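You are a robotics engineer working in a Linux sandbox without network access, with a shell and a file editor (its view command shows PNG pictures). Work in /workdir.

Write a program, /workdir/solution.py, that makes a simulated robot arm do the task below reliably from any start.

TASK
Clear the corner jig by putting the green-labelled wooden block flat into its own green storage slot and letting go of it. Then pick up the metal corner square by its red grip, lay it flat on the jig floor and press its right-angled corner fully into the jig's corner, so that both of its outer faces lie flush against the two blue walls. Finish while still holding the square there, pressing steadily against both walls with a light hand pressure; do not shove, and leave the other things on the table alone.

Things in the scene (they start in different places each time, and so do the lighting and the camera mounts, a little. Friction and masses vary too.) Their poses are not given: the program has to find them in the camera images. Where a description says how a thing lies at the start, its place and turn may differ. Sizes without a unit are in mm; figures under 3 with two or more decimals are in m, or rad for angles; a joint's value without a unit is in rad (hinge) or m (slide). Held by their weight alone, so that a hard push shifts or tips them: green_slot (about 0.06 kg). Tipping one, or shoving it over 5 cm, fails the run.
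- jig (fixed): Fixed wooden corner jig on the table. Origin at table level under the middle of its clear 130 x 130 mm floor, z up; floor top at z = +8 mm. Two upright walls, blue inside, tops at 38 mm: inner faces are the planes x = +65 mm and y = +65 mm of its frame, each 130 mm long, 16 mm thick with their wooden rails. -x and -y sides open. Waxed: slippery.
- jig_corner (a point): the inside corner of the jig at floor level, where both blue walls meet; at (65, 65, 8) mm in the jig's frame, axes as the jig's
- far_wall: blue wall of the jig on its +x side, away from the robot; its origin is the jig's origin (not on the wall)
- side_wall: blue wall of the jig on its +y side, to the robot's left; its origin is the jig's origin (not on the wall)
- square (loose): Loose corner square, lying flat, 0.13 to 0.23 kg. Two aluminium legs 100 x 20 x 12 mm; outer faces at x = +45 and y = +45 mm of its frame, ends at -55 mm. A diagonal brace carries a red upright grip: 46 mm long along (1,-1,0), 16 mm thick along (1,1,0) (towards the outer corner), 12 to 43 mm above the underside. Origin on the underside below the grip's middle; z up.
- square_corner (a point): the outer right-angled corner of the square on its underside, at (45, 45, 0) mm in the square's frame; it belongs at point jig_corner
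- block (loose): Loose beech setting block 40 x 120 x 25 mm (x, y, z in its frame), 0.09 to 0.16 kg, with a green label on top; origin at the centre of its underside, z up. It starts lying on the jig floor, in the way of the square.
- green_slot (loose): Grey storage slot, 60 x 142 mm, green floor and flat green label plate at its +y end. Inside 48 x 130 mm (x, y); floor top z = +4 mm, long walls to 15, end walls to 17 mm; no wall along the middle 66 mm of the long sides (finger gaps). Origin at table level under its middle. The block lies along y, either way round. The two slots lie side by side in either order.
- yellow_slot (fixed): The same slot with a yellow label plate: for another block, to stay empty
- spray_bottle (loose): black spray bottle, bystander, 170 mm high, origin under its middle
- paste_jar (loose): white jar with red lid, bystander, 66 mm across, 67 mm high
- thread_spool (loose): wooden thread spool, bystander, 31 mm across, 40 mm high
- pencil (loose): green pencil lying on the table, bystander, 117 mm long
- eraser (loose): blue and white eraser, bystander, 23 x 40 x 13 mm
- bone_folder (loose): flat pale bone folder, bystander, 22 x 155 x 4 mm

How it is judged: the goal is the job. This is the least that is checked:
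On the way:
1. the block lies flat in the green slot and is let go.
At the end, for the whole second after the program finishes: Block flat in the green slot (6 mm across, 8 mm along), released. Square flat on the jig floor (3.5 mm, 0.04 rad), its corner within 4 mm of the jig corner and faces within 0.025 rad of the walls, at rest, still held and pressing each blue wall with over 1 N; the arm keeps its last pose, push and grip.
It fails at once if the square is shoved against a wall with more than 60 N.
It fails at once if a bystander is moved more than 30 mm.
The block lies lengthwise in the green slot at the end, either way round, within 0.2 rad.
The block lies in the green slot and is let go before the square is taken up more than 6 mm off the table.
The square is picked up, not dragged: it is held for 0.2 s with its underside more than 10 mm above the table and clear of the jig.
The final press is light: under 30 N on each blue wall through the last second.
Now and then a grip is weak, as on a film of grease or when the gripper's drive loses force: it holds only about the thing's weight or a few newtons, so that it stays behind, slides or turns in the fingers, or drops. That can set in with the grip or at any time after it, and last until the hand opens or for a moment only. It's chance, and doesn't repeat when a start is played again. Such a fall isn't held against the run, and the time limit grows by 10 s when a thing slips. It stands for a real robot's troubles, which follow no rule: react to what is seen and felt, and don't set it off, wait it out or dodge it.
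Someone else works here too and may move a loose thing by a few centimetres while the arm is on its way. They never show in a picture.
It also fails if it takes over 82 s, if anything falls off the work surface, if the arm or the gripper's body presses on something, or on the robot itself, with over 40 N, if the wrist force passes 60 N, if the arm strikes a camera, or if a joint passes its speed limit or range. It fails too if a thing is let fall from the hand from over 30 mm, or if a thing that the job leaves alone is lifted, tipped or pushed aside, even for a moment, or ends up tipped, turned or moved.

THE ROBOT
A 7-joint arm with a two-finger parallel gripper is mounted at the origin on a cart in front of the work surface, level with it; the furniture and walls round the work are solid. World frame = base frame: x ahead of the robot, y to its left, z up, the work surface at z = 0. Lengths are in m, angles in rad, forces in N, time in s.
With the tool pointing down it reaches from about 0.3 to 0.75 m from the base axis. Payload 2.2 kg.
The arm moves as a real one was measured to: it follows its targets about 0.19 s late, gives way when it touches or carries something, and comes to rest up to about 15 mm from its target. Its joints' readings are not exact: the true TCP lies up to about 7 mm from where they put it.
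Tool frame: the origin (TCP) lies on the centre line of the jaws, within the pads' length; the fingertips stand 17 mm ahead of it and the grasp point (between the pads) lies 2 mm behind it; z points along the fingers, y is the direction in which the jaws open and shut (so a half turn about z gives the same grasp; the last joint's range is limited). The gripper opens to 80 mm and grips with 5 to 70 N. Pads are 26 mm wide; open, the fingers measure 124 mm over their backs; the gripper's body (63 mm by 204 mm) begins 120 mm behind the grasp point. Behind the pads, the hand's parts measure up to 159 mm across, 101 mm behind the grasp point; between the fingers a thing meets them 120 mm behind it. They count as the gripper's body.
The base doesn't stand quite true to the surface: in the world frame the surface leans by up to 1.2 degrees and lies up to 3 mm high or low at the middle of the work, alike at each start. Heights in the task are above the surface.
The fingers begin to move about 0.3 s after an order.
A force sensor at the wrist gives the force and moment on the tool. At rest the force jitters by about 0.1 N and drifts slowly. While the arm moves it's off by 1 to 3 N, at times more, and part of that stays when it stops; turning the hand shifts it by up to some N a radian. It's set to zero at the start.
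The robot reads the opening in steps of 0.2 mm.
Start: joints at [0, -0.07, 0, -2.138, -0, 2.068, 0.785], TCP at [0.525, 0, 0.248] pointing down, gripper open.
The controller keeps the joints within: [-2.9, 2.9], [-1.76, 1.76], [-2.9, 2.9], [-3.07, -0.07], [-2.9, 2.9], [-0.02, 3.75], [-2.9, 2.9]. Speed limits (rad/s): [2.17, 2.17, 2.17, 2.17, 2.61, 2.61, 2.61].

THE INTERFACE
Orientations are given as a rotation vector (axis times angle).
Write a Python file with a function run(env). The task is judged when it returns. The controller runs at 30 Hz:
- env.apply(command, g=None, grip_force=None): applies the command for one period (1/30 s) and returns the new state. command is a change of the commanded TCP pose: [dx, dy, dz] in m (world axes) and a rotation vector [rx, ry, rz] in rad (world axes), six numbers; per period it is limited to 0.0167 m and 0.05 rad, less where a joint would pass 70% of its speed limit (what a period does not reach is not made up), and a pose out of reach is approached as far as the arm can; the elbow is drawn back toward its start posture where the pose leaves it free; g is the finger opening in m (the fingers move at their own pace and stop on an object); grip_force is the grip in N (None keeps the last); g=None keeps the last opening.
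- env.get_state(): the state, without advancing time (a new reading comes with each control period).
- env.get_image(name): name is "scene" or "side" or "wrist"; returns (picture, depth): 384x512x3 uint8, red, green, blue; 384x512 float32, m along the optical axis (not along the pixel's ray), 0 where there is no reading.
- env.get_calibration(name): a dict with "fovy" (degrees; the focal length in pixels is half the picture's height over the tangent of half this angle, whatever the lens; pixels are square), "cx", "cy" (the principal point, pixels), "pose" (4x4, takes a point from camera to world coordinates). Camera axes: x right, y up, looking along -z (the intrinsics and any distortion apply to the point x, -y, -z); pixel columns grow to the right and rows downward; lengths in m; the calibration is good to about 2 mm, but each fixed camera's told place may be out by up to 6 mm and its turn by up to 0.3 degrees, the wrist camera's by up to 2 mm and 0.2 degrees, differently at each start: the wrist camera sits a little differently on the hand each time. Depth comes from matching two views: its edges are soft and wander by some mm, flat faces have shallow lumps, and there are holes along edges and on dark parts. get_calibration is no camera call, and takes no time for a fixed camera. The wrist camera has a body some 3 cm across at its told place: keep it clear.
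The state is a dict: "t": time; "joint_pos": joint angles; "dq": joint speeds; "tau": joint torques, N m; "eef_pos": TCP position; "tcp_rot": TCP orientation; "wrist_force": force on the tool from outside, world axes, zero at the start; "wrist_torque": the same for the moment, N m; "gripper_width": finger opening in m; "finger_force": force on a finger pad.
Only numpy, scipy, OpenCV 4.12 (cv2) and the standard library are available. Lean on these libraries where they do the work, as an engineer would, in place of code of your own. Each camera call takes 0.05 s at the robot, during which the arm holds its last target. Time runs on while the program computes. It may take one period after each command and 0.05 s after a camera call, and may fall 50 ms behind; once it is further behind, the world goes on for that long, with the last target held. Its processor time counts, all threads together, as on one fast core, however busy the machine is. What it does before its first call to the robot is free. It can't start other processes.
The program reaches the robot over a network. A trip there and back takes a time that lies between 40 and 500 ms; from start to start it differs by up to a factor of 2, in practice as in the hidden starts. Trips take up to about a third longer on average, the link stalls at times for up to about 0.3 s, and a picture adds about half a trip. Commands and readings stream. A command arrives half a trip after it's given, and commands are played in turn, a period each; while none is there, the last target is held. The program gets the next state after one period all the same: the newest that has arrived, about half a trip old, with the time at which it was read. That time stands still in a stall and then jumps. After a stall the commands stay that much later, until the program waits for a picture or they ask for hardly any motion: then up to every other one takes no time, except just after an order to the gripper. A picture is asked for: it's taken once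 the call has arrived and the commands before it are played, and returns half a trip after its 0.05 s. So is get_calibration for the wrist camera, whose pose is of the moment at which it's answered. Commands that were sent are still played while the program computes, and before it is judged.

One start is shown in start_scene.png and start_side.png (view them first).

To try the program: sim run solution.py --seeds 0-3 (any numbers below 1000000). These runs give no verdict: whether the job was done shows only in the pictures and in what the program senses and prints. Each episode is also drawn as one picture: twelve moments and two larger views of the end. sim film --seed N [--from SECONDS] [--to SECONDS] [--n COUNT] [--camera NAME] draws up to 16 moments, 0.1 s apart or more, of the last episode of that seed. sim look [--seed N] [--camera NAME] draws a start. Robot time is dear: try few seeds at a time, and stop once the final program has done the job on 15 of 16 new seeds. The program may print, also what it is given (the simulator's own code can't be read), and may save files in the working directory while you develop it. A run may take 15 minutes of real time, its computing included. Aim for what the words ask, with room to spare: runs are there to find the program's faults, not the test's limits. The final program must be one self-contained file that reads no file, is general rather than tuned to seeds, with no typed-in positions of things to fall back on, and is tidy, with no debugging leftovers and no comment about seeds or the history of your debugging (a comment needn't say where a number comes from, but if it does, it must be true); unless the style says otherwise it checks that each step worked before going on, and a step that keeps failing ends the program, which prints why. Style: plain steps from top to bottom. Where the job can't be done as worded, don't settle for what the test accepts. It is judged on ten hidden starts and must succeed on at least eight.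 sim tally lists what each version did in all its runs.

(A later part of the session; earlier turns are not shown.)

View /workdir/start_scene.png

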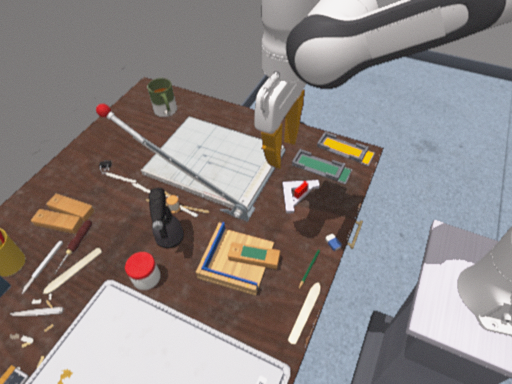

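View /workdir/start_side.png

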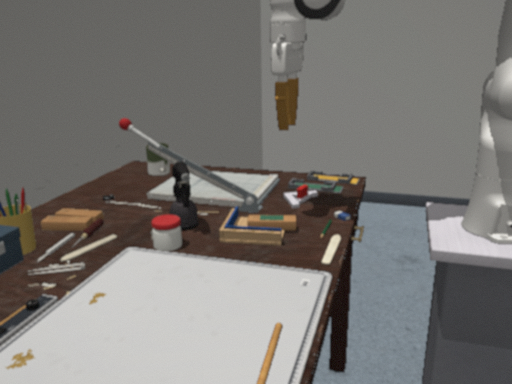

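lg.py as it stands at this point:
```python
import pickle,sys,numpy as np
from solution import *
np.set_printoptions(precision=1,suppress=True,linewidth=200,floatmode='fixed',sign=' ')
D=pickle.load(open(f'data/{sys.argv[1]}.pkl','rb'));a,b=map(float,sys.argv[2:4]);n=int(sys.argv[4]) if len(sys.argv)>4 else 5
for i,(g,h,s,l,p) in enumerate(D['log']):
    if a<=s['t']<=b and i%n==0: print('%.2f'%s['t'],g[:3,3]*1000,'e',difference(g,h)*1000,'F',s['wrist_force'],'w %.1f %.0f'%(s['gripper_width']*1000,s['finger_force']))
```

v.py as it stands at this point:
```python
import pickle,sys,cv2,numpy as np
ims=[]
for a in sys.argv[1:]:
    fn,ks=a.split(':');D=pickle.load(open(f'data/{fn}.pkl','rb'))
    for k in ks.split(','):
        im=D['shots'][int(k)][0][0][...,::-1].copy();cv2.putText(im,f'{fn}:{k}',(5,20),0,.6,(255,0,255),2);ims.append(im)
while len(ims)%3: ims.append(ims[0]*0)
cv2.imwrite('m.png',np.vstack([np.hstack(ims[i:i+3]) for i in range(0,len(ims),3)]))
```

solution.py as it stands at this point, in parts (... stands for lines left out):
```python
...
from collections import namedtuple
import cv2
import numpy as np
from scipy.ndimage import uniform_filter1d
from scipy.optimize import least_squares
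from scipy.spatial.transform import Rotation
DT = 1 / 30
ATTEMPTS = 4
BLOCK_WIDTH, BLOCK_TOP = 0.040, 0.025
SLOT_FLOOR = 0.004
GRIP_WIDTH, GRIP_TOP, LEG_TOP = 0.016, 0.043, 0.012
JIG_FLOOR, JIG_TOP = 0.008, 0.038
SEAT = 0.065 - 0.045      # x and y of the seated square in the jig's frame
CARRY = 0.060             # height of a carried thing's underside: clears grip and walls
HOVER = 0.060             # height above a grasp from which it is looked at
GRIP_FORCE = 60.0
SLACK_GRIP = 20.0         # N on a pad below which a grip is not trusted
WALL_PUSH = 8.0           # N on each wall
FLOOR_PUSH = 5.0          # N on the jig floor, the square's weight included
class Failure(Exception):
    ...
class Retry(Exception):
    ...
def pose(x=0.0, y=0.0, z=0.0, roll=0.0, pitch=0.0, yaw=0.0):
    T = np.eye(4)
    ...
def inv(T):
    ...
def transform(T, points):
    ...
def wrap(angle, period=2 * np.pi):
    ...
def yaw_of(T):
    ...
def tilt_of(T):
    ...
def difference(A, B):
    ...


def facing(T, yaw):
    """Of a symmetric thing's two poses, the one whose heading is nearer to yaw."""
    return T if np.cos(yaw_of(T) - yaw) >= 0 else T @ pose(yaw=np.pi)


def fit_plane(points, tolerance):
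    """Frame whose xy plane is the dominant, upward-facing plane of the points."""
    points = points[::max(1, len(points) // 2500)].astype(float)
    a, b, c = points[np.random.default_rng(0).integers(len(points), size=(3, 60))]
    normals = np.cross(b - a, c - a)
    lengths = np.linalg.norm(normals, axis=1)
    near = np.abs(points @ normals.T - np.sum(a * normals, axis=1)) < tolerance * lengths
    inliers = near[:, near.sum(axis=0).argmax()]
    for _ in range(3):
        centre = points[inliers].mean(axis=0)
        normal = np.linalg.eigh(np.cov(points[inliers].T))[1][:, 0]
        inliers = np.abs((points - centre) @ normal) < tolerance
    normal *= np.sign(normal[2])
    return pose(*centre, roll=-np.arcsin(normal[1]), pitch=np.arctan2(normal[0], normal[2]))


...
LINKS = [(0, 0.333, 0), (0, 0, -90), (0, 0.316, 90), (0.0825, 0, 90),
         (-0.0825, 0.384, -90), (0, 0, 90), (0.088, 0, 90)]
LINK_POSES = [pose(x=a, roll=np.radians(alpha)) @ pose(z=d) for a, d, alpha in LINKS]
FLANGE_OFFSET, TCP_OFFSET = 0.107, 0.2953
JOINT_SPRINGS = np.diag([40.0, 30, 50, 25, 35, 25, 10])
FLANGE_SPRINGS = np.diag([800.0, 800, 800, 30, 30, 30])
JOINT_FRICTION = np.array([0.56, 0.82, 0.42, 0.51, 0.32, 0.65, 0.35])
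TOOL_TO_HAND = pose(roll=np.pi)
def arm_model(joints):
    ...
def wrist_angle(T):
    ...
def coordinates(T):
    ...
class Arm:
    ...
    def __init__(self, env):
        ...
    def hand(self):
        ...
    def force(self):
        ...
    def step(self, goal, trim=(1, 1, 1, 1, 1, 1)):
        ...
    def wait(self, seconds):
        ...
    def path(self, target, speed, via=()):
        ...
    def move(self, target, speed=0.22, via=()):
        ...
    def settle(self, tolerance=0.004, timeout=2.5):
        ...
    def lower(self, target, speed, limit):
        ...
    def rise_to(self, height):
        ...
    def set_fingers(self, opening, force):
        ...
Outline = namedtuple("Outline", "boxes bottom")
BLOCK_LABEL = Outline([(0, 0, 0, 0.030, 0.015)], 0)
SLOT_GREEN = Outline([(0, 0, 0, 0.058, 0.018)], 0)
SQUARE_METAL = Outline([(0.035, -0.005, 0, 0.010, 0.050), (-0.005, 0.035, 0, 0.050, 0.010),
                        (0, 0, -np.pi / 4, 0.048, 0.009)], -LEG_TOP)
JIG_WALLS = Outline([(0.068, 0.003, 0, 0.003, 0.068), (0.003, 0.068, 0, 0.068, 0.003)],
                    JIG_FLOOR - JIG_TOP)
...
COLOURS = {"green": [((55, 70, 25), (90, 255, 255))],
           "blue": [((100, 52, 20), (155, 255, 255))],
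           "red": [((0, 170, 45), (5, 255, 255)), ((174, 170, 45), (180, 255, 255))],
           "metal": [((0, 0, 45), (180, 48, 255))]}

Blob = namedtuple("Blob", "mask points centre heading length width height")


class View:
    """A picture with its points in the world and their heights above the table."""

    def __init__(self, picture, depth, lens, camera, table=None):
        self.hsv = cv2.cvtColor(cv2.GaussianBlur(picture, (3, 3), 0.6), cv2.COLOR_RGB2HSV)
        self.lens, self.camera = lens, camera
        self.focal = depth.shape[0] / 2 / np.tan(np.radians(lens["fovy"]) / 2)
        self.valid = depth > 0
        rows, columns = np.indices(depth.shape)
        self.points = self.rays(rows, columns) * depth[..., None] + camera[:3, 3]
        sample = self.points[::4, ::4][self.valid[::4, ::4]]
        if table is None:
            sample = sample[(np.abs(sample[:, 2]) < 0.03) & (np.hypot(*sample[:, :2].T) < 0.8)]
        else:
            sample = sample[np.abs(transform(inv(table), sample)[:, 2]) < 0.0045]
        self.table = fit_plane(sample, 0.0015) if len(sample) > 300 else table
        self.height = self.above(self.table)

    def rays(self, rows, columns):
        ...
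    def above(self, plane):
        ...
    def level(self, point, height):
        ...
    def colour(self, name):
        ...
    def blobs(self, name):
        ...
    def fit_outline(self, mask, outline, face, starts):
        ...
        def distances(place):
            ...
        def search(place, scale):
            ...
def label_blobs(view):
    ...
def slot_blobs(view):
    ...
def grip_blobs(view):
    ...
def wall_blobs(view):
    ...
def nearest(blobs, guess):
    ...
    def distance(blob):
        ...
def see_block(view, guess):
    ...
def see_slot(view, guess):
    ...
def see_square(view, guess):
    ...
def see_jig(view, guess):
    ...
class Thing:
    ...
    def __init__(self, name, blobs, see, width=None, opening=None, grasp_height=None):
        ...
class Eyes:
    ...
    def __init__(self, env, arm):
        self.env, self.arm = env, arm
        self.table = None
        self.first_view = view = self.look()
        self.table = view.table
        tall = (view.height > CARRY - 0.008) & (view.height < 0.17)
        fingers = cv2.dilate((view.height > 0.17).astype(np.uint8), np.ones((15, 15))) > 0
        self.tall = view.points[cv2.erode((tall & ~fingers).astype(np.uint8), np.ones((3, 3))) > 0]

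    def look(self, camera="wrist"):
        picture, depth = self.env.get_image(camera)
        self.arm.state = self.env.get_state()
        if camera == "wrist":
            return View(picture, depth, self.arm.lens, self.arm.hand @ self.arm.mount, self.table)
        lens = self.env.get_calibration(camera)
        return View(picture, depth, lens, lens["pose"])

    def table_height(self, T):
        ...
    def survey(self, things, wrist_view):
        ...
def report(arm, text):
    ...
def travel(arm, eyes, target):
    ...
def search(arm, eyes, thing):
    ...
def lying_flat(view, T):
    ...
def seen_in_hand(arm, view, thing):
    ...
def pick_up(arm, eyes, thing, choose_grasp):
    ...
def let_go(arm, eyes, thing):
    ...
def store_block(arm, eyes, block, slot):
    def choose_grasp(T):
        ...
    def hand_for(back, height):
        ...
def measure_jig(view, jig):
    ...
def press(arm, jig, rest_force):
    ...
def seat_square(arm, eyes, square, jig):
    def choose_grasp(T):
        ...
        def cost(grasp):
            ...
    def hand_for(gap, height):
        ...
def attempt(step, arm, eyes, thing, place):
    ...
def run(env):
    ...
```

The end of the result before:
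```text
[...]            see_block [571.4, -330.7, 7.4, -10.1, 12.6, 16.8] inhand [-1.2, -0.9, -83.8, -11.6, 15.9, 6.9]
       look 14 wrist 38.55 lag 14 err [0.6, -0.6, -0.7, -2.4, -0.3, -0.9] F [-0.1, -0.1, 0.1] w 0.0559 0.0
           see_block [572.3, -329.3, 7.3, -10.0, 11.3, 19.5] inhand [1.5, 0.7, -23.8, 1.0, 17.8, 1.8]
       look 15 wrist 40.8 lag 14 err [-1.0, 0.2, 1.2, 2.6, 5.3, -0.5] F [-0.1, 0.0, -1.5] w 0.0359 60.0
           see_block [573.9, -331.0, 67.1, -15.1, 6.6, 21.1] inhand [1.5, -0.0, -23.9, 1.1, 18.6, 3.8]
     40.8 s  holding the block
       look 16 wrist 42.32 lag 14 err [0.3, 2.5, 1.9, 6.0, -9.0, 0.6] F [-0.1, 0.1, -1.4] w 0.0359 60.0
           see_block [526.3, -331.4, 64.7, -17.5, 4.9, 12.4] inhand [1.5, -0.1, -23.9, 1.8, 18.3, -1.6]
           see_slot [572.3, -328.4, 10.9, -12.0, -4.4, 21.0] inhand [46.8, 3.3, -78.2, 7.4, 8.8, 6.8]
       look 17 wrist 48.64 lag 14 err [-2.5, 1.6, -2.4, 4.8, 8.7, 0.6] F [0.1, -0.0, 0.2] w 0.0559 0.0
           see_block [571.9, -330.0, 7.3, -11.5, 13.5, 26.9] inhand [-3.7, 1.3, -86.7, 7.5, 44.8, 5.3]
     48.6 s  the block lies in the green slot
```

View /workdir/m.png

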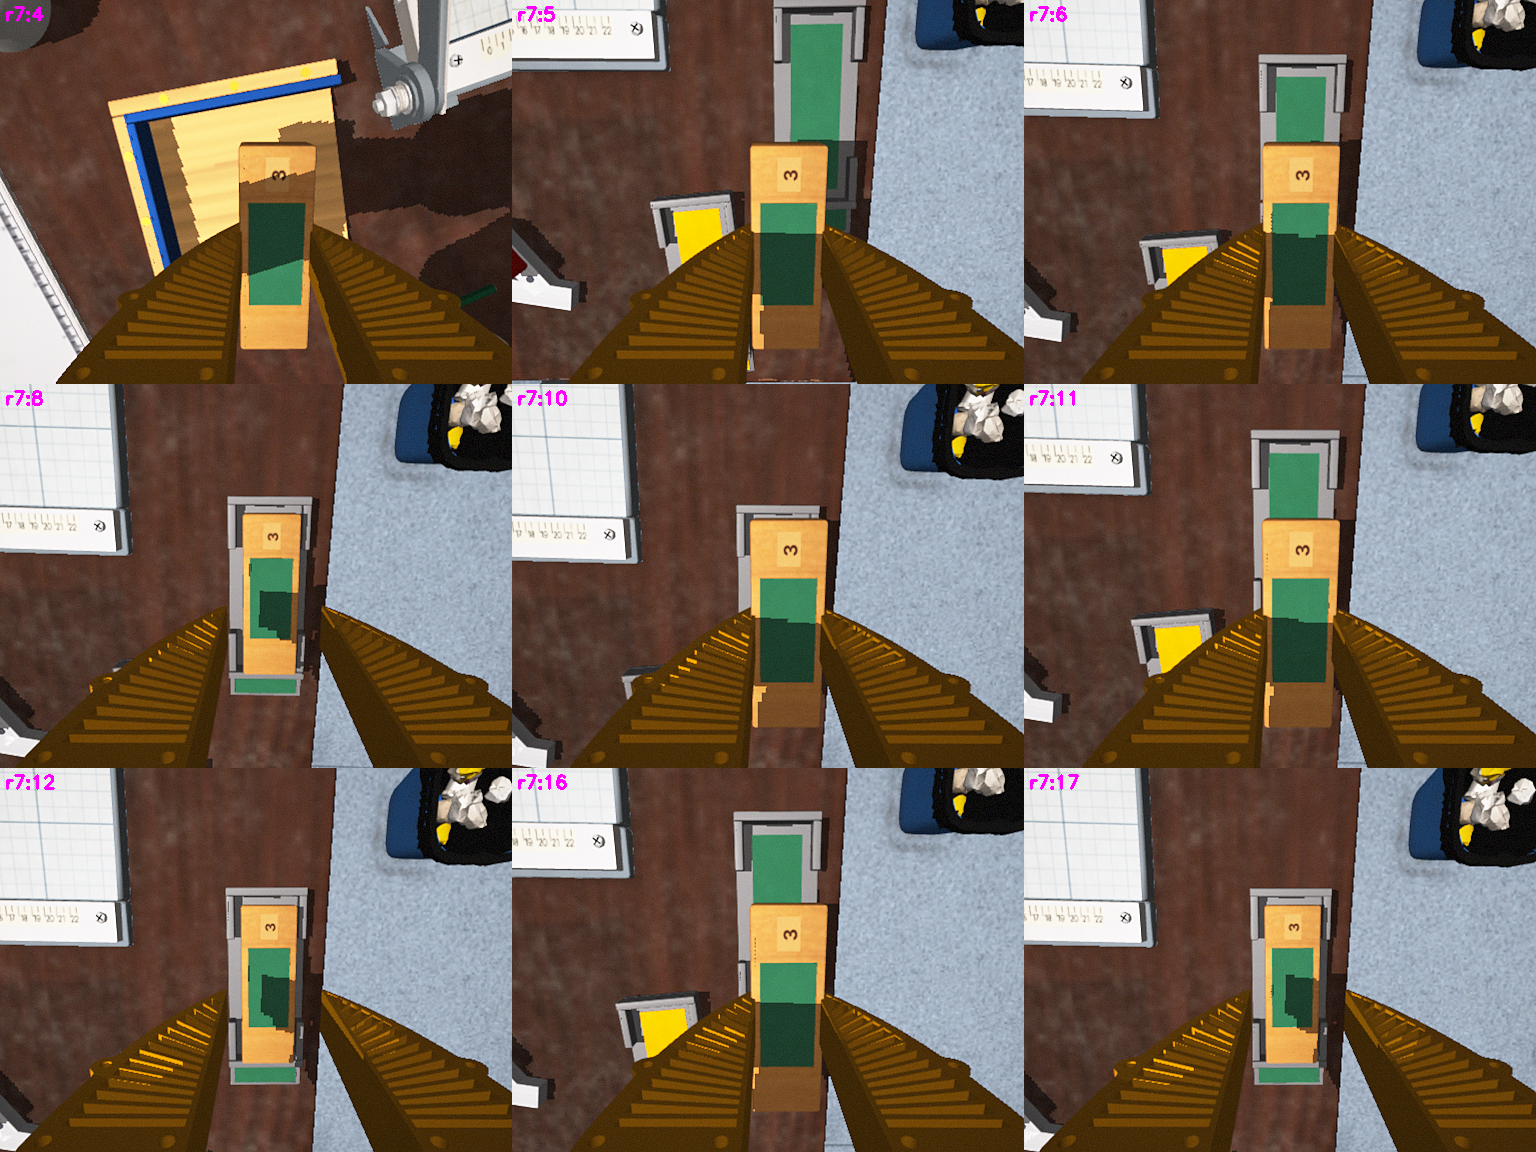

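```bash
cd /workdir; python3 - <<'E'
s=open('solution.py').read()
def rep(a,b):
    global s
    assert s.count(a)==1,a
    s=s.replace(a,b)
rep('''def fit_plane(points, tolerance):
    """Frame whose xy plane is the dominant, upward-facing plane of the points."""''','''def fit_plane(points, tolerance=0.0015, lowest=False):
    """Frame whose xy plane is the points' dominant plane, or the one with little below it."""''')
rep('size=(3, 60)','size=(3, 100)')
rep('''    lengths = np.linalg.norm(normals, axis=1)
    near = np.abs(points @ normals.T - np.sum(a * normals, axis=1)) < tolerance * lengths
    inliers = near[:, near.sum(axis=0).argmax()]
''','''    proper = normals[:, 2] != 0
    a, normals = a[proper], normals[proper]
    normals /= (np.linalg.norm(normals, axis=1) * np.sign(normals[:, 2]))[:, None]
    heights = points @ normals.T - np.sum(a * normals, axis=1)
    near = np.abs(heights) < tolerance
    score = near.sum(axis=0) - 3 * lowest * (heights < -2 * tolerance).sum(axis=0)
    inliers = near[:, score.argmax()]
''')
rep('''        if table is None:
            sample = sample[(np.abs(sample[:, 2]) < 0.03) & (np.hypot(*sample[:, :2].T) < 0.8)]
        else:
            sample = sample[np.abs(transform(inv(table), sample)[:, 2]) < 0.0045]
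        self.table = fit_plane(sample, 0.0015) if len(sample) > 300 else table
''','''        sample = sample[(np.abs(sample[:, 2]) < 0.025) & (np.hypot(*sample[:, :2].T) < 0.8)]
        self.table = fit_plane(sample, lowest=True)
''')
rep("def __init__(self, picture, depth, lens, camera, table=None):","def __init__(self, picture, depth, lens, camera):")
rep("self.arm.hand @ self.arm.mount, self.table)","self.arm.hand @ self.arm.mount)")
rep("        self.table = None\n","")
s=s.replace(", 0.0015)",")")
open('solution.py','w').write(s)
E
cat > reg.py <<'E'
import pickle,sys,numpy as np,solution as S
from solution import *
np.set_printoptions(precision=1,suppress=True,linewidth=250,floatmode='fixed')
def f(T): return None if T is None else np.r_[T[:3,3],Rotation.from_matrix(T[:3,:3]).as_euler('xyz')]*1000
for fn in sys.argv[1:]:
    D=pickle.load(open(f'data/{fn}.pkl','rb'));J=None
    for k,(a,h,t) in enumerate(D['shots']):
        v=View(*a[:4]);o=''
        if J is None:J=see_jig(v,pose(*wall_blobs(v)[0].centre))
        if h is None or a[3][2,3]>.45: print(fn,k,'fixed',f(v.table)[2:5]);continue
        if np.linalg.norm(h[:2,3]-J[:2,3])<.08:
            j=see_jig(v,J);o+=f' jig {None if j is None else f(inv(J)@j)[[0,1,5]]}'
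        for g in(see_block,see_square,see_slot):
            r=g(v,h)
            if r is not None and np.linalg.norm(h[:2,3]-r[:2,3])<.08:o+=f' {g.__name__[4:]} {f(r)[[0,1,5]]} {f(inv(v.table)@r)[2:5]}'
        print(fn,k,f(v.level(h[:3,3],0))[2:5],o)
E
python3 reg.py r{2..9}
```

```text
r2 0 [ 6.6 -6.2  5.9] 
r2 1 [ 7.6 -1.9  2.1]  jig [0.7 5.2 5.0] block [519.2 157.0 153.5] [ 8.3 -1.3  0.0]
r2 2 [ 7.4 -0.0  2.5]  jig [0.1 6.8 6.4] block [518.5 157.8 150.7] [ 8.3 -1.2  0.7]
r2 3 [ 7.5 -1.0  3.8]  jig [-0.0  7.0  5.7] block [517.5 157.8 147.2] [55.7  0.7 -6.4]
r2 4 [ 6.6 -4.7  9.4]  block [ 398.8 -194.7  -12.3] [60.6  3.4 -0.4] slot [ 443.7 -195.3  -10.8] [4.0 0.0 0.0]
r2 5 [ 5.5 -4.4 12.3]  block [ 443.8 -197.0  -14.2] [ 4.3 -2.2 -0.2]
r2 6 [ 6.9 -1.5  5.4]  square [  423.4   -55.3 -2567.7] [-0.0 -1.1 -0.5]
r2 7 [ 6.7 -1.1  6.6]  square [  423.3   -53.6 -2566.0] [-0.1  0.1  1.5]
r2 8 [ 6.7 -1.7  9.5]  square [  422.6   -54.7 -2561.9] [57.1  6.0  2.3]
r2 9 [7.4 0.1 3.1]  jig [0.9 3.6 5.0] square [545.3 167.2 171.9] [ 57.7 -17.1   0.4]
r2 10 [ 7.5 -0.2  1.0]  jig [0.5 3.3 5.3] square [561.6 197.4 177.1] [ 8.1 -1.8  2.4]
r2 11 [ 7.3 -2.0  1.8]  jig [0.5 2.3 2.9] square [562.6 196.1 176.4] [ 8.0  1.4 -0.9]
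r2 12 [ 7.4 -1.4  1.5]  jig [0.5 3.1 4.4] square [561.7 196.9 174.4] [ 8.0  0.8 -0.6]
r2 13 [ 7.3 -2.7  3.1]  jig [0.4 1.9 1.4] square [562.1 196.2 179.6] [54.4 -0.2 -5.0]
r2 14 [ 7.8 -1.5  1.7]  jig [0.3 2.1 4.9] square [542.3 162.3 179.5] [58.1 -4.5  3.0]
r2 15 [ 7.5 -0.4  1.1]  jig [0.8 3.7 1.7] square [561.7 197.4 178.0] [ 8.0 -0.5 -0.0]
r2 16 [ 7.3 -2.2  1.9]  jig [0.4 1.9 4.8] square [562.3 196.0 175.8] [ 8.0  0.1 -1.0]
r2 17 [ 7.4 -1.1  1.6]  jig [0.4 3.2 5.5] square [561.6 197.1 176.1] [ 7.9  1.7 -1.1]
r2 18 [ 7.0 -2.3  2.9]  jig [0.3 2.0 1.3] square [563.0 196.1 177.7] [54.5 -0.0 -7.3]
r2 19 [ 7.7 -1.4  0.8]  jig [0.6 2.9 5.8] square [546.0 169.9 180.6] [57.9 -2.7  6.5]
r2 20 [ 7.5 -0.5  0.8]  jig [0.7 3.7 1.9] square [561.6 197.4 176.9] [ 8.1 -1.7 -0.2]
r2 21 [ 7.2 -2.1  2.0]  jig [0.2 1.9 3.4] square [562.0 196.0 176.1] [ 8.0 -1.3  0.2]
r2 22 [ 7.4 -1.2  1.4]  jig [0.4 3.2 4.8] square [561.7 197.1 176.7] [ 8.0 -0.5 -0.6]
r2 23 [ 7.1 -2.3  2.7]  jig [0.4 2.0 1.6] square [562.8 195.9 175.3] [54.4 -0.3 -6.3]
r2 24 [ 7.8 -1.4  1.0]  jig [0.4 2.9 4.7] square [546.0 169.0 177.8] [57.9 -4.5  5.7]
r3 0 [ 7.0 -4.5  5.1]  square [ 487.5  -54.2 1222.3] [-0.1  2.8 -3.0]
r3 1 [ 8.1 -0.5  2.5]  jig [-0.9  5.3  5.5] block [ 535.6  164.2 -103.6] [ 8.2 -3.4  0.5]
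r3 2 [7.6 2.1 1.8]  jig [-1.5  5.7  6.1] block [535.3 164.9 -96.2] [8.3 0.2 0.3]
r3 3 [7.7 0.2 3.2]  jig [-1.3 -6.4  5.1] block [ 534.3  163.6 -102.1] [56.8  1.3 -7.1]
r3 4 [ 5.6 -2.7 12.2]  block [ 415.3 -312.1  -54.3] [63.3  1.8 -9.7] slot [ 455.5 -313.9  -47.9] [4.0 0.0 0.0]
r3 5 [ 5.0 -4.0 13.5]  block [ 453.0 -314.7  -49.9] [ 4.2 -1.1 -0.2]
r3 6 [ 6.7 -1.8  5.4]  square [ 486.8  -51.9 1227.8] [-0.1  0.9 -0.5]
r3 7 [ 6.4 -0.3  6.2]  square [ 486.6  -50.1 1230.1] [-0.0  0.3  0.6]
r3 8 [ 6.8 -0.3  8.0]  square [ 488.0  -53.3 1225.1] [58.1 -4.3  0.3]
r3 9 [ 7.6 -3.6  1.1]  jig [0.1 5.1 5.3] square [ 546.1  159.6 -210.1] [57.4  3.8  9.0]
r3 10 [ 7.7 -0.4 -1.6]  jig [-0.6  6.1  6.8] square [ 570.8  180.8 -188.5] [ 8.1 -1.9  0.7]
r3 11 [ 8.1 -1.6 -1.2]  jig [-0.2  5.7  2.6] square [ 570.9  180.1 -192.3] [7.9 1.1 0.0]
r3 12 [ 7.5 -0.5  0.2]  jig [-1.6  5.8  3.9] square [ 570.3  180.8 -187.0] [ 7.9  0.3 -1.2]
r3 13 [ 7.6 -2.0 -0.4]  jig [-1.5  6.1  4.5] square [ 574.2  181.5 -188.3] [52.2  4.1 -4.6]
r3 14 [ 8.2 -0.9 -2.0]  jig [-0.6  5.0  5.6] square [ 548.1  165.3 -199.3] [57.4 -6.1  7.0]
r3 15 [ 7.7 -0.1 -1.2]  jig [-1.8  6.2  3.9] square [ 570.8  180.9 -189.1] [ 8.0  0.4 -0.7]
r3 16 [ 7.9 -1.6 -0.3]  jig [-1.5  5.3 -1.1] square [ 570.5  179.9 -190.5] [ 7.9  0.1 -1.1]
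r3 17 [ 7.5 -0.8  0.0]  jig [-1.5  5.9  4.3] square [ 570.3  180.8 -187.3] [ 7.9 -0.1 -1.0]
r3 18 [ 7.5 -1.8  1.5]  jig [-1.8  5.5  5.4] square [ 571.7  181.6 -185.1] [55.4  3.5 -5.3]
r3 19 [ 8.2 -0.7 -0.8]  jig [-0.0  5.3  8.0] square [ 545.5  164.6 -199.0] [59.2 -1.5  0.7]
r3 20 [ 7.6 -0.4 -1.4]  jig [-0.6  6.2  3.3] square [ 570.8  180.9 -188.2] [ 8.1 -0.7  1.4]
r4 0 [ 5.5 -7.1  4.7] 
r4 1 [ 6.6 -2.3  1.3]  jig [-0.6  6.2  2.8] block [ 497.0  154.0 -266.0] [ 8.3 -2.1 -0.2]
r4 2 [ 6.5 -0.5  2.1]  jig [-2.0  6.6  7.0] block [ 496.1  155.7 -264.1] [ 8.2 -0.5 -0.5]
r4 3 [ 6.6 -1.2  2.9]  jig [-1.9  5.4  5.5] block [ 495.3  153.3 -269.6] [57.1  0.3 -8.7]
r4 4 [ 4.1 -5.2 11.1]  block [ 435.6 -295.3   53.2] [63.0 -1.8 -5.3] slot [ 478.4 -290.6   51.9] [4.0 0.0 0.0]
r4 5 [ 3.4 -6.0 12.4]  block [ 478.5 -292.1   48.9] [ 4.2 -2.8  0.0]
r4 6 [ 5.1 -5.6  6.2]  square [  467.4   -87.4 -2976.7] [-0.1  0.4 -0.6]
r4 7 [ 4.9 -3.2  6.3]  square [  467.4   -85.8 -2977.6] [-0.0  0.4  0.0]
r4 8 [ 4.8 -4.8  8.3]  square [  468.5   -89.7 -2981.2] [59.0  6.6  1.8]
r4 9 [ 6.5 -1.1  1.5]  jig [-3.5  7.4  1.5] square [535.6 161.0 -93.8] [ 56.7 -17.1  -3.6]
r4 10 [6.4 1.4 0.9]  jig [-4.1  8.3  3.4] square [555.5 187.8 -89.5] [ 8.0 -0.9 -0.4]
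r5 0 [ 3.7 -6.3  5.9]  square [512.7   0.3 404.6] [-0.1 -1.2 -0.7]
r5 1 [ 4.8 -2.7  2.5]  jig [-0.5  5.7  3.8] block [ 550.1  158.6 -294.6] [ 8.3 -2.0  0.2]
r5 2 [ 4.8 -1.0  2.5]  jig [-1.5  5.7  7.6] block [ 549.4  159.6 -289.7] [ 8.3 -3.8  0.4]
r5 3 [ 4.7 -2.0  3.4]  jig [-1.2  4.5  6.0] block [ 549.2  158.6 -288.6] [56.7  2.6 -7.4]
r5 4 [ 3.9 -3.7  8.0]  block [ 441.0 -114.5  -29.4] [58.4  0.8  9.8] slot [ 485.3 -111.6  -14.3] [4.0 0.0 0.0]
r5 5 [ 3.2 -4.7 10.0]  block [ 485.1 -112.9   -9.7] [ 4.3 -1.5 -0.1]
r5 6 [ 3.9 -4.0  5.4]  square [512.2   3.4 411.2] [-0.0 -0.7 -0.2]
r5 7 [ 3.9 -1.7  5.5]  square [511.8   5.2 412.2] [-0.0 -0.5 -1.5]
r5 8 [ 3.9 -2.6  5.9]  square [511.4   2.4 409.7] [-0.0 -2.0  0.9]
r5 9 [ 4.0 -1.5  5.6]  square [511.3   3.5 409.9] [-0.1  0.6 -0.2]
r5 10 [ 3.9 -3.0  6.7]  square [512.8   1.9 408.0] [58.0 -2.2 -4.4]
r5 11 [ 4.9 -3.6  1.2]  jig [0.1 3.6 7.0] square [ 569.8  168.5 -179.4] [55.8  0.9  5.6]
r5 12 [ 4.8 -1.7  0.3]  jig [-0.6  4.7  8.5] square [ 594.2  187.8 -163.9] [ 8.0  0.2 -0.7]
r6 0 [ 6.9 -5.6  5.7] 
r6 1 [ 7.8 -0.9  2.4]  jig [0.1 6.2 5.5] block [ 513.9  142.6 -100.3] [ 8.3 -2.2 -0.1]
r6 2 [7.8 0.7 2.8]  jig [-0.7  6.6  8.6] block [513.4 143.7 -99.4] [ 8.3 -1.9  0.6]
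r6 3 [7.8 0.3 3.6]  jig [-0.4  6.7  5.6] block [ 512.9  141.2 -101.8] [56.9 -1.8 -7.7]
r6 4 [ 6.4 -3.3 10.7]  block [ 415.6 -224.0   69.5] [61.5 -2.9 -1.8] slot [ 447.4 -198.2   76.0] [4.0 0.0 0.0]
r6 5 [ 6.6 -4.0 10.5]  block [ 404.9 -200.0   76.8] [58.5  8.7  2.1] slot [ 447.0 -198.0   73.9] [4.0 0.0 0.0]
r6 6 [ 5.7 -3.1 12.0]  block [ 445.9 -199.0   71.7] [ 4.2 -1.2 -0.3]
r6 7 [ 6.9 -3.1  6.4]  square [ 482.2 -106.8   15.6] [-0.0 -1.7  0.8]
r6 8 [ 6.2 -2.1  6.7] 
r6 9 [ 6.3 -2.5  7.6]  square [ 481.3 -106.7   13.5] [-0.1 -1.8  0.3]
r6 10 [ 6.2 -2.0  6.9]  square [ 481.3 -105.7   14.6] [-0.1  0.5 -1.0]
r6 11 [ 6.1 -3.3  8.1]  square [ 482.7 -107.4   14.7] [58.4 -1.5 -2.3]
r6 12 [ 8.0 -2.3  0.6]  jig [ 0.7  3.9 10.3] square [548.9 153.7  27.5] [55.5 -1.4  5.4]
r6 13 [ 7.8 -0.2  0.1]  jig [ 0.2  5.4 10.3] square [570.1 179.1  35.0] [ 8.0  1.0 -0.1]
r7 0 [ 6.5 -8.5  4.4] 
r7 1 fixed [ 3.9 15.2 11.6]
r7 2 [ 6.8 -5.5  2.2]  jig [-2.0  5.6  2.8] block [ 563.7  158.4 -342.1] [8.2 0.6 0.0]
r7 3 [ 6.7 -3.8  1.9]  jig [-2.6  7.2  5.3] block [ 563.2  159.7 -341.9] [ 8.2 -0.2  0.5]
r7 4 [ 6.8 -4.4  2.8]  jig [-2.2  7.3  2.4] block [ 562.0  158.5 -344.4] [56.0  1.8 -6.2]
r7 5 [ 4.3 -8.1 10.6]  block [ 495.8 -304.6    1.4] [60.0  9.0 -8.6] slot [ 573.3 -328.5   21.8] [4.0 0.0 0.0]
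r7 6 [  3.9 -11.1  12.7]  block [ 528.9 -325.2   23.6] [ 62.6  -0.6 -12.7] slot [ 572.7 -329.5   22.9] [4.0 0.0 0.0]
r7 7 [ 3.2 -9.9 13.1]  block [ 572.0 -330.9   30.4] [ 4.2 -3.1 -0.7]
r7 8 [  3.2 -10.1  11.7]  block [ 572.3 -331.1   27.4] [ 4.2 -0.9 -0.4] slot [  501.4  -362.8 -1534.5] [4.0 0.0 0.0]
r7 9 [ 3.1 -9.7 11.3]  block [ 572.7 -329.6   28.4] [ 4.2 -0.5  0.8] slot [ 499.9 -297.2 1591.8] [4.0 0.0 0.0]
r7 10 [ 3.0 -9.9 12.4]  block [ 576.8 -332.2   26.1] [64.1 -7.1 -9.0]
r7 11 [ 3.8 -9.2 10.9]  block [ 527.9 -329.7   23.5] [60.8 -4.2 -6.2] slot [ 572.6 -329.0   24.3] [4.0 0.0 0.0]
r7 12 [ 3.1 -9.2 13.1]  block [ 571.2 -330.5   12.2] [ 4.2 -1.6 -0.7] slot [ 499.6 -298.6 1581.1] [4.0 0.0 0.0]
r7 13 [  3.2 -10.5  12.2]  block [ 571.4 -330.7   16.8] [4.2 0.3 0.2]
r7 14 [  3.1 -10.5  12.2]  block [ 572.3 -329.3   19.5] [ 4.2  0.1 -1.1] slot [ 500.6 -297.4 1584.9] [4.0 0.0 0.0]
r7 15 [ 3.2 -9.8 12.7]  block [ 573.9 -331.0   21.1] [63.9 -5.5 -6.3]
r7 16 [ 3.8 -9.4 10.9]  block [ 526.3 -331.4   12.3] [61.0 -7.9 -6.0] slot [ 573.0 -328.6   21.8] [4.0 0.0 0.0]
r7 17 [ 3.1 -9.3 12.7]  block [ 571.9 -330.0   26.9] [ 4.2 -2.6  0.6]
r7 18 [ 5.9 -5.8  7.7]  square [ 470.4  -84.8 1404.7] [-0.0 -0.5  0.8]
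r7 19 [ 5.9 -4.6  5.2]  square [ 470.5  -86.5 1401.8] [-0.1  0.2  0.7]
r7 20 [ 5.7 -4.0  5.2]  square [ 470.5  -85.2 1407.8] [-0.0 -1.0  0.9]
r7 21 [ 5.9 -4.7  6.5]  square [ 471.6  -87.1 1405.0] [57.8 -3.7  2.6]
r7 22 [ 7.0 -6.2  2.8]  jig [-0.9  6.0  6.1] square [ 581.7  156.6 -160.9] [57.4  4.1  3.2]
r7 23 [ 6.7 -4.1  1.7]  jig [-1.5  7.3  3.0] square [ 606.6  180.0 -160.6] [ 8.0 -0.2 -0.1]
r8 0 [ 7.0 -6.1  5.6]  square [  511.7   -74.9 -1150.6] [-0.1  0.6  2.7]
r8 1 fixed [ 8.9  7.1 10.8]
r8 2 [ 7.6 -3.2  2.4]  jig [-0.5  5.7  4.2] block [ 571.9  148.6 -113.7] [8.3 1.6 0.1]
r8 3 [ 7.6 -1.5  2.5]  jig [-1.0  5.3  5.8] block [ 571.2  149.7 -116.1] [ 8.3 -0.4 -0.6]
r8 4 [ 7.6 -1.9  3.2]  jig [-0.8  5.9  4.5] block [ 570.2  148.0 -118.9] [57.0  3.0 -5.4]
r8 5 [ 5.5 -4.7 13.1]  block [ 465.1 -316.1    1.5] [ 59.0  10.4 -17.3] slot [ 504.2 -326.0   51.8] [4.0 0.0 0.0]
r8 6 [ 4.7 -5.7 14.4]  block [ 503.7 -328.0   52.4] [ 4.3 -1.6  0.3]
r8 7 [ 6.7 -5.1  6.9]  square [  510.9   -71.2 -1140.7] [-0.1  0.3  0.7]
r8 8 [ 6.7 -3.4  6.3]  square [  511.3   -69.8 -1141.7] [-0.1  0.9  0.3]
r8 9 [ 5.9 -3.2  8.7]  square [  514.0   -70.4 -1141.5] [55.9 -1.1  0.4]
r8 10 [ 7.7 -4.8  1.2]  jig [0.1 5.6 2.2] square [576.9 155.7 -64.9] [54.5  6.9  7.2]
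r8 11 [ 7.8 -1.8  0.7]  jig [-0.1  6.6  3.3] square [598.4 178.3 -50.7] [ 8.1 -2.4  0.3]
r9 0 [ 7.2 -7.6  6.5]  square [ 501.9  -43.2 -858.2] [-0.1 -2.0  0.0]
r9 1 [ 7.9 -3.3  3.3]  jig [-0.2  5.8  7.1] block [523.4 160.8  24.2] [ 8.2  0.2 -0.6]
r9 2 [ 7.8 -1.6  3.6]  jig [-1.0  7.3  8.0] block [522.8 161.8  20.0] [ 8.3 -3.0 -0.4]
r9 3 [ 7.9 -2.2  4.7]  jig [-0.8  7.1  6.7] block [522.1 160.5  26.9] [51.5  2.2 -6.1]
r9 4 [ 6.6 -6.0 11.5]  block [ 409.5 -189.3    9.1] [60.5  1.7 -1.1] slot [ 454.2 -189.8   15.8] [4.0 0.0 0.0]
r9 5 [ 5.9 -5.7 12.3]  block [ 454.5 -191.1    7.3] [ 4.3 -1.9 -0.6]
r9 6 [ 6.7 -4.8  5.7]  square [ 500.5  -39.6 -850.2] [-0.1  2.2  0.5]
r9 7 [ 6.4 -3.5  4.6]  square [ 500.3  -38.3 -851.2] [-0.1  1.8 -0.2]
r9 8 [ 6.6 -3.6  5.2]  square [ 500.4  -39.3 -853.5] [59.6 -1.4 -6.5]
r9 9 [ 7.9 -3.5  0.0]  jig [-0.7  5.3  3.2] square [ 550.7  156.5 -121.4] [55.1  4.2  9.2]
r9 10 [ 7.7 -1.0 -1.3]  jig [-1.2  5.5  5.4] square [ 574.4  178.0 -109.8] [8.0 0.7 1.1]
```

```bash
cd /workdir; python3 lg.py r6 22.8 26.5 4;echo; python3 lg.py r5 20.5 23.5 4; echo; python3 lg.py r7 6.3 8.5 3;python3 v.py r6:7,8,9 r5:6,7,8
```

View /workdir/m.png

```text
22.83 [ 482.4 -106.7   40.8] e [ 0.5  0.3  0.1 -1.1 -2.9  1.3] F [ 0.3 -0.3 -0.5] w 50.0 0
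22.97 [ 482.4 -106.7   40.8] e [ 0.3  0.3  0.1 -0.8 -2.6  1.0] F [ 0.4 -0.3 -0.0] w 50.0 0
23.10 [ 482.4 -106.7   40.8] e [ 0.2  0.2  0.0 -0.5 -2.0  0.7] F [ 0.2 -0.2 -0.1] w 50.0 0
23.47 [ 482.4 -106.7   40.8] e [-0.1  0.2 -0.0  0.1 -1.3  0.3] F [ 0.3 -0.2 -0.2] w 50.0 0
23.61 [ 482.4 -106.7   40.8] e [-0.1  0.2 -0.0  0.1 -1.3  0.3] F [ 0.4 -0.4 -0.1] w 50.0 0
23.74 [ 482.4 -106.7   40.8] e [-0.1  0.2 -0.1  0.2 -1.2  0.3] F [ 0.3 -0.1 -0.2] w 50.0 0
23.87 [ 482.4 -106.7   40.8] e [-0.2  0.2 -0.1  0.3 -1.1  0.3] F [ 0.4 -0.2 -0.1] w 46.7 0
24.00 [ 482.4 -106.7   40.8] e [-0.2  0.3 -0.1  0.5 -1.0  0.2] F [ 0.4 -0.2 -0.2] w 34.4 0
24.14 [ 482.4 -106.7   40.8] e [-0.3  0.2 -0.1  0.6 -0.9  0.1] F [ 0.4 -0.2 -0.2] w 20.2 0
24.27 [ 482.4 -106.7   40.8] e [-0.3  0.2 -0.1  0.8 -0.6 -0.1] F [-0.2 -0.1  0.2] w 13.7 60
24.41 [ 482.4 -106.7   41.3] e [-0.3  0.2  0.3  0.8 -0.6 -0.1] F [ 0.3 -0.2 -0.1] w 14.0 25
24.54 [ 482.4 -106.7   50.3] e [-0.3  0.2  9.4  0.9 -0.6 -0.2] F [ 0.2 -0.2 -0.2] w 15.7 4
24.68 [ 482.4 -106.7   66.7] e [-0.3  0.2 25.8  0.9 -0.6 -0.2] F [ 0.5 -0.3 -0.5] w 15.7 4
24.80 [ 482.4 -106.7   84.6] e [-0.7  0.4 42.0  1.3  0.7 -0.1] F [ 0.0 -0.6 -1.4] w 15.7 4
24.94 [ 482.4 -106.7   98.1] e [-0.5  0.5 45.7  2.0  0.0 -0.1] F [ 0.4  0.0 -1.3] w 15.4 4
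25.07 [ 482.4 -106.7  101.8] e [-0.9  1.0 31.9  3.1 -1.0  0.1] F [ 0.4 -0.5 -1.0] w 5.8 0
25.21 [ 482.4 -106.7  101.8] e [-1.8  1.6 13.1  5.2  2.1  0.5] F [ 0.2 -0.3  0.6] w 0.5 0
25.34 [ 482.4 -106.7  101.8] e [-2.2  1.9  1.3  7.1  7.3  0.7] F [ 0.1 -0.4  0.7] w 0.5 0
25.48 [ 482.4 -106.7  101.8] e [-2.4  2.0 -1.3  7.7  9.1  0.8] F [ 0.5 -0.4 -0.1] w 0.5 0
25.61 [ 482.4 -106.7  102.1] e [-2.0  1.9 -0.9  7.4  7.9  0.8] F [ 0.1 -0.4 -0.4] w 0.5 0
25.73 [ 482.4 -106.7  106.6] e [-1.7  1.8  3.7  7.2  6.7  0.7] F [ 0.0 -0.4 -0.3] w 0.5 0
25.88 [ 482.8 -107.1  106.6] e [-0.7  1.2  3.9  7.4  3.6  1.1] F [ 0.1 -0.4 -0.2] w 0.5 0
26.01 [ 484.4 -108.5  102.1] e [ 1.9 -0.5 -0.5  9.0 -5.1  2.9] F [ 0.3 -0.2 -0.8] w 0.5 0
26.14 [ 484.5 -108.6  101.8] e [ 2.0 -0.5 -1.3  9.3 -5.3  2.1] F [ 0.3 -0.1 -0.3] w 0.5 0
26.27 [ 484.5 -108.6  101.8] e [ 2.2  0.4 -1.2  8.4 -5.4 -0.8] F [ 0.3 -0.1 -0.2] w 1.7 0
26.41 [ 484.5 -108.6  101.8] e [ 2.7  1.2 -0.7  6.9 -6.1 -2.0] F [ 0.4 -0.3 -0.2] w 12.9 0

20.51 [ 512.3    3.6   37.9] e [-0.1  0.4 -0.0  1.0 -3.0  1.2] F [-0.0  0.6  0.2] w 50.0 0
20.64 [ 512.3    3.6   37.9] e [-0.2  0.3 -0.0  1.1 -2.5  0.9] F [-0.0  0.6  0.2] w 50.0 0
20.95 [ 512.3    3.6   37.9] e [-0.5  0.2 -0.1  1.2 -1.6  0.8] F [-0.3  0.7  0.1] w 50.0 0
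21.09 [ 512.3    3.6   37.9] e [-0.5  0.2 -0.1  1.2 -1.5  0.7] F [-0.1  0.5  0.0] w 50.0 0
21.23 [ 512.3    3.6   37.9] e [-0.6  0.2 -0.1  1.2 -1.4  0.8] F [-0.1  0.5  0.2] w 50.0 0
21.36 [ 512.3    3.6   37.9] e [-0.6  0.2 -0.2  1.2 -1.2  0.8] F [-0.3  0.6  0.1] w 45.3 0
21.49 [ 512.3    3.6   37.9] e [-0.7  0.2 -0.2  1.2 -1.0  0.8] F [-0.3  0.6  0.2] w 32.7 0
21.62 [ 512.3    3.6   37.9] e [-0.7  0.2 -0.2  1.2 -0.9  0.8] F [-0.1  0.6  0.2] w 19.3 0
21.76 [ 512.3    3.6   37.9] e [-0.8  0.2 -0.2  1.2 -0.5  0.7] F [-0.6  0.4  1.0] w 13.7 60
21.89 [ 512.3    3.6   38.3] e [-0.8  0.2  0.3  1.2 -0.4  0.7] F [-0.1  0.6  0.2] w 14.6 19
22.02 [ 512.3    3.6   47.2] e [-0.8  0.2  9.2  1.2 -0.3  0.7] F [-0.3  0.7  0.8] w 15.7 6
22.16 [ 512.3    3.6   63.4] e [-0.9  0.2 25.1  1.2  0.0  0.7] F [-0.4  0.5 -0.6] w 15.7 6
22.29 [ 512.3    3.6   80.9] e [-1.3  0.4 39.2  1.6  1.5  0.8] F [ 0.3  0.5 -1.8] w 15.5 6
22.43 [ 512.3    3.6   94.1] e [-0.8  0.7 40.6  2.7  0.6  0.6] F [ 0.3  1.1 -1.6] w 15.0 6
22.56 [ 512.3    3.6   97.8] e [-0.7  1.2 26.0  4.4  1.3  0.3] F [ 0.2  0.5 -0.6] w 4.3 0
22.68 [ 512.3    3.6   97.8] e [-1.2  1.8  9.5  5.8  5.4  0.1] F [ 0.2 -0.2  0.6] w 0.5 0
22.82 [ 512.3    3.6   97.8] e [-1.5  2.0 -0.2  6.6 10.5 -0.1] F [-0.5  0.5  0.7] w 0.5 0
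22.96 [ 512.3    3.6   97.8] e [-1.3  2.1 -1.1  6.7 10.4 -0.5] F [ 0.1  0.3 -0.0] w 0.5 0
23.09 [ 512.3    3.6  100.2] e [-0.8  2.1  1.4  6.8  8.6 -0.8] F [-0.2  0.4  0.1] w 0.5 0
23.23 [ 512.3    3.6  103.8] e [-0.2  2.0  5.2  6.8  6.7 -1.2] F [-0.0  0.5  0.1] w 0.5 0
23.36 [ 513.1    2.3  100.2] e [ 1.4  0.7  1.6  9.4 -0.2 -1.1] F [-0.2  0.6 -0.0] w 0.5 0
23.49 [ 513.6    1.5   97.8] e [ 1.3 -0.1 -1.5 10.9 -2.5 -1.4] F [ 0.1  0.6  0.2] w 0.5 0

6.42 [ 563.7  158.5   38.0] e [-1.4  0.2 -0.5  3.2  0.1  0.9] F [ 0.0 -0.4  0.1] w 55.9 0
6.52 [ 563.7  158.5   38.0] e [-1.4  0.2 -0.5  3.2  0.1  0.8] F [-0.3 -0.3  0.2] w 55.9 0
6.62 [ 563.7  158.5   38.0] e [-1.4  0.2 -0.5  3.2  0.1  0.6] F [-0.1 -0.4  0.1] w 55.9 0
6.72 [ 563.7  158.5   38.0] e [-1.4  0.2 -0.5  3.2  0.1  0.2] F [ 0.0 -0.3  0.1] w 55.9 0
6.82 [ 563.7  158.5   38.0] e [-1.4  0.2 -0.6  3.1  0.2 -0.4] F [ 0.1 -0.2  0.2] w 52.6 0
6.92 [ 563.7  158.5   38.0] e [-1.5  0.2 -0.6  3.1  0.3 -0.9] F [ 0.1 -0.3  0.3] w 43.6 0
7.02 [ 563.7  158.5   38.0] e [-1.5  0.2 -0.5  3.0  0.6 -1.4] F [-0.2 -0.5  1.2] w 37.5 60
7.12 [ 563.7  158.5   38.0] e [-1.5  0.2 -0.5  3.0  0.6 -1.7] F [-0.2 -0.5  0.7] w 37.5 60
7.22 [ 563.7  158.5   39.7] e [-1.5  0.1  1.2  2.9  0.7 -2.0] F [-0.2 -0.3  0.9] w 37.2 35
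7.32 [ 563.7  158.5   47.4] e [-1.5  0.1  8.9  2.9  0.7 -2.2] F [-0.5 -0.4  1.0] w 37.2 34
7.42 [ 563.7  158.5   58.8] e [-1.6  0.1 20.3  2.7  0.7 -2.3] F [ 0.0 -0.3  0.0] w 37.2 34
7.52 [ 563.7  158.5   71.2] e [-1.7  0.0 32.2  2.1  1.3 -2.2] F [-0.2 -0.3 -1.9] w 37.2 34
7.62 [ 563.7  158.5   81.6] e [-2.1 -0.1 39.4  1.4  2.5 -2.0] F [ 0.1 -0.6 -1.9] w 37.2 34
7.72 [ 563.7  158.5   87.5] e [-1.8  0.2 37.1  1.8  1.7 -1.6] F [-0.1 -0.4 -2.7] w 37.2 34
7.82 [ 563.7  158.5   87.9] e [-1.5  0.5 25.7  2.1  2.0 -1.3] F [-0.7 -0.3 -1.1] w 37.2 34
7.92 [ 563.7  158.5   87.9] e [-1.4  0.7 13.4  2.0  4.1 -1.0] F [-0.4 -0.6 -0.7] w 37.2 34
8.02 [ 563.7  158.5   87.9] e [-1.6  0.7  4.6  1.3  7.2 -0.9] F [-0.1 -0.3 -0.1] w 37.2 34
8.12 [ 563.7  158.5   87.9] e [-1.8  0.5  1.2  0.7  9.1 -1.0] F [-0.0 -0.1 -0.4] w 37.2 34
8.22 [ 563.7  158.5   87.9] e [-1.6  0.5  1.2  0.8  8.5 -1.1] F [-0.2 -0.3 -1.4] w 37.2 34
```

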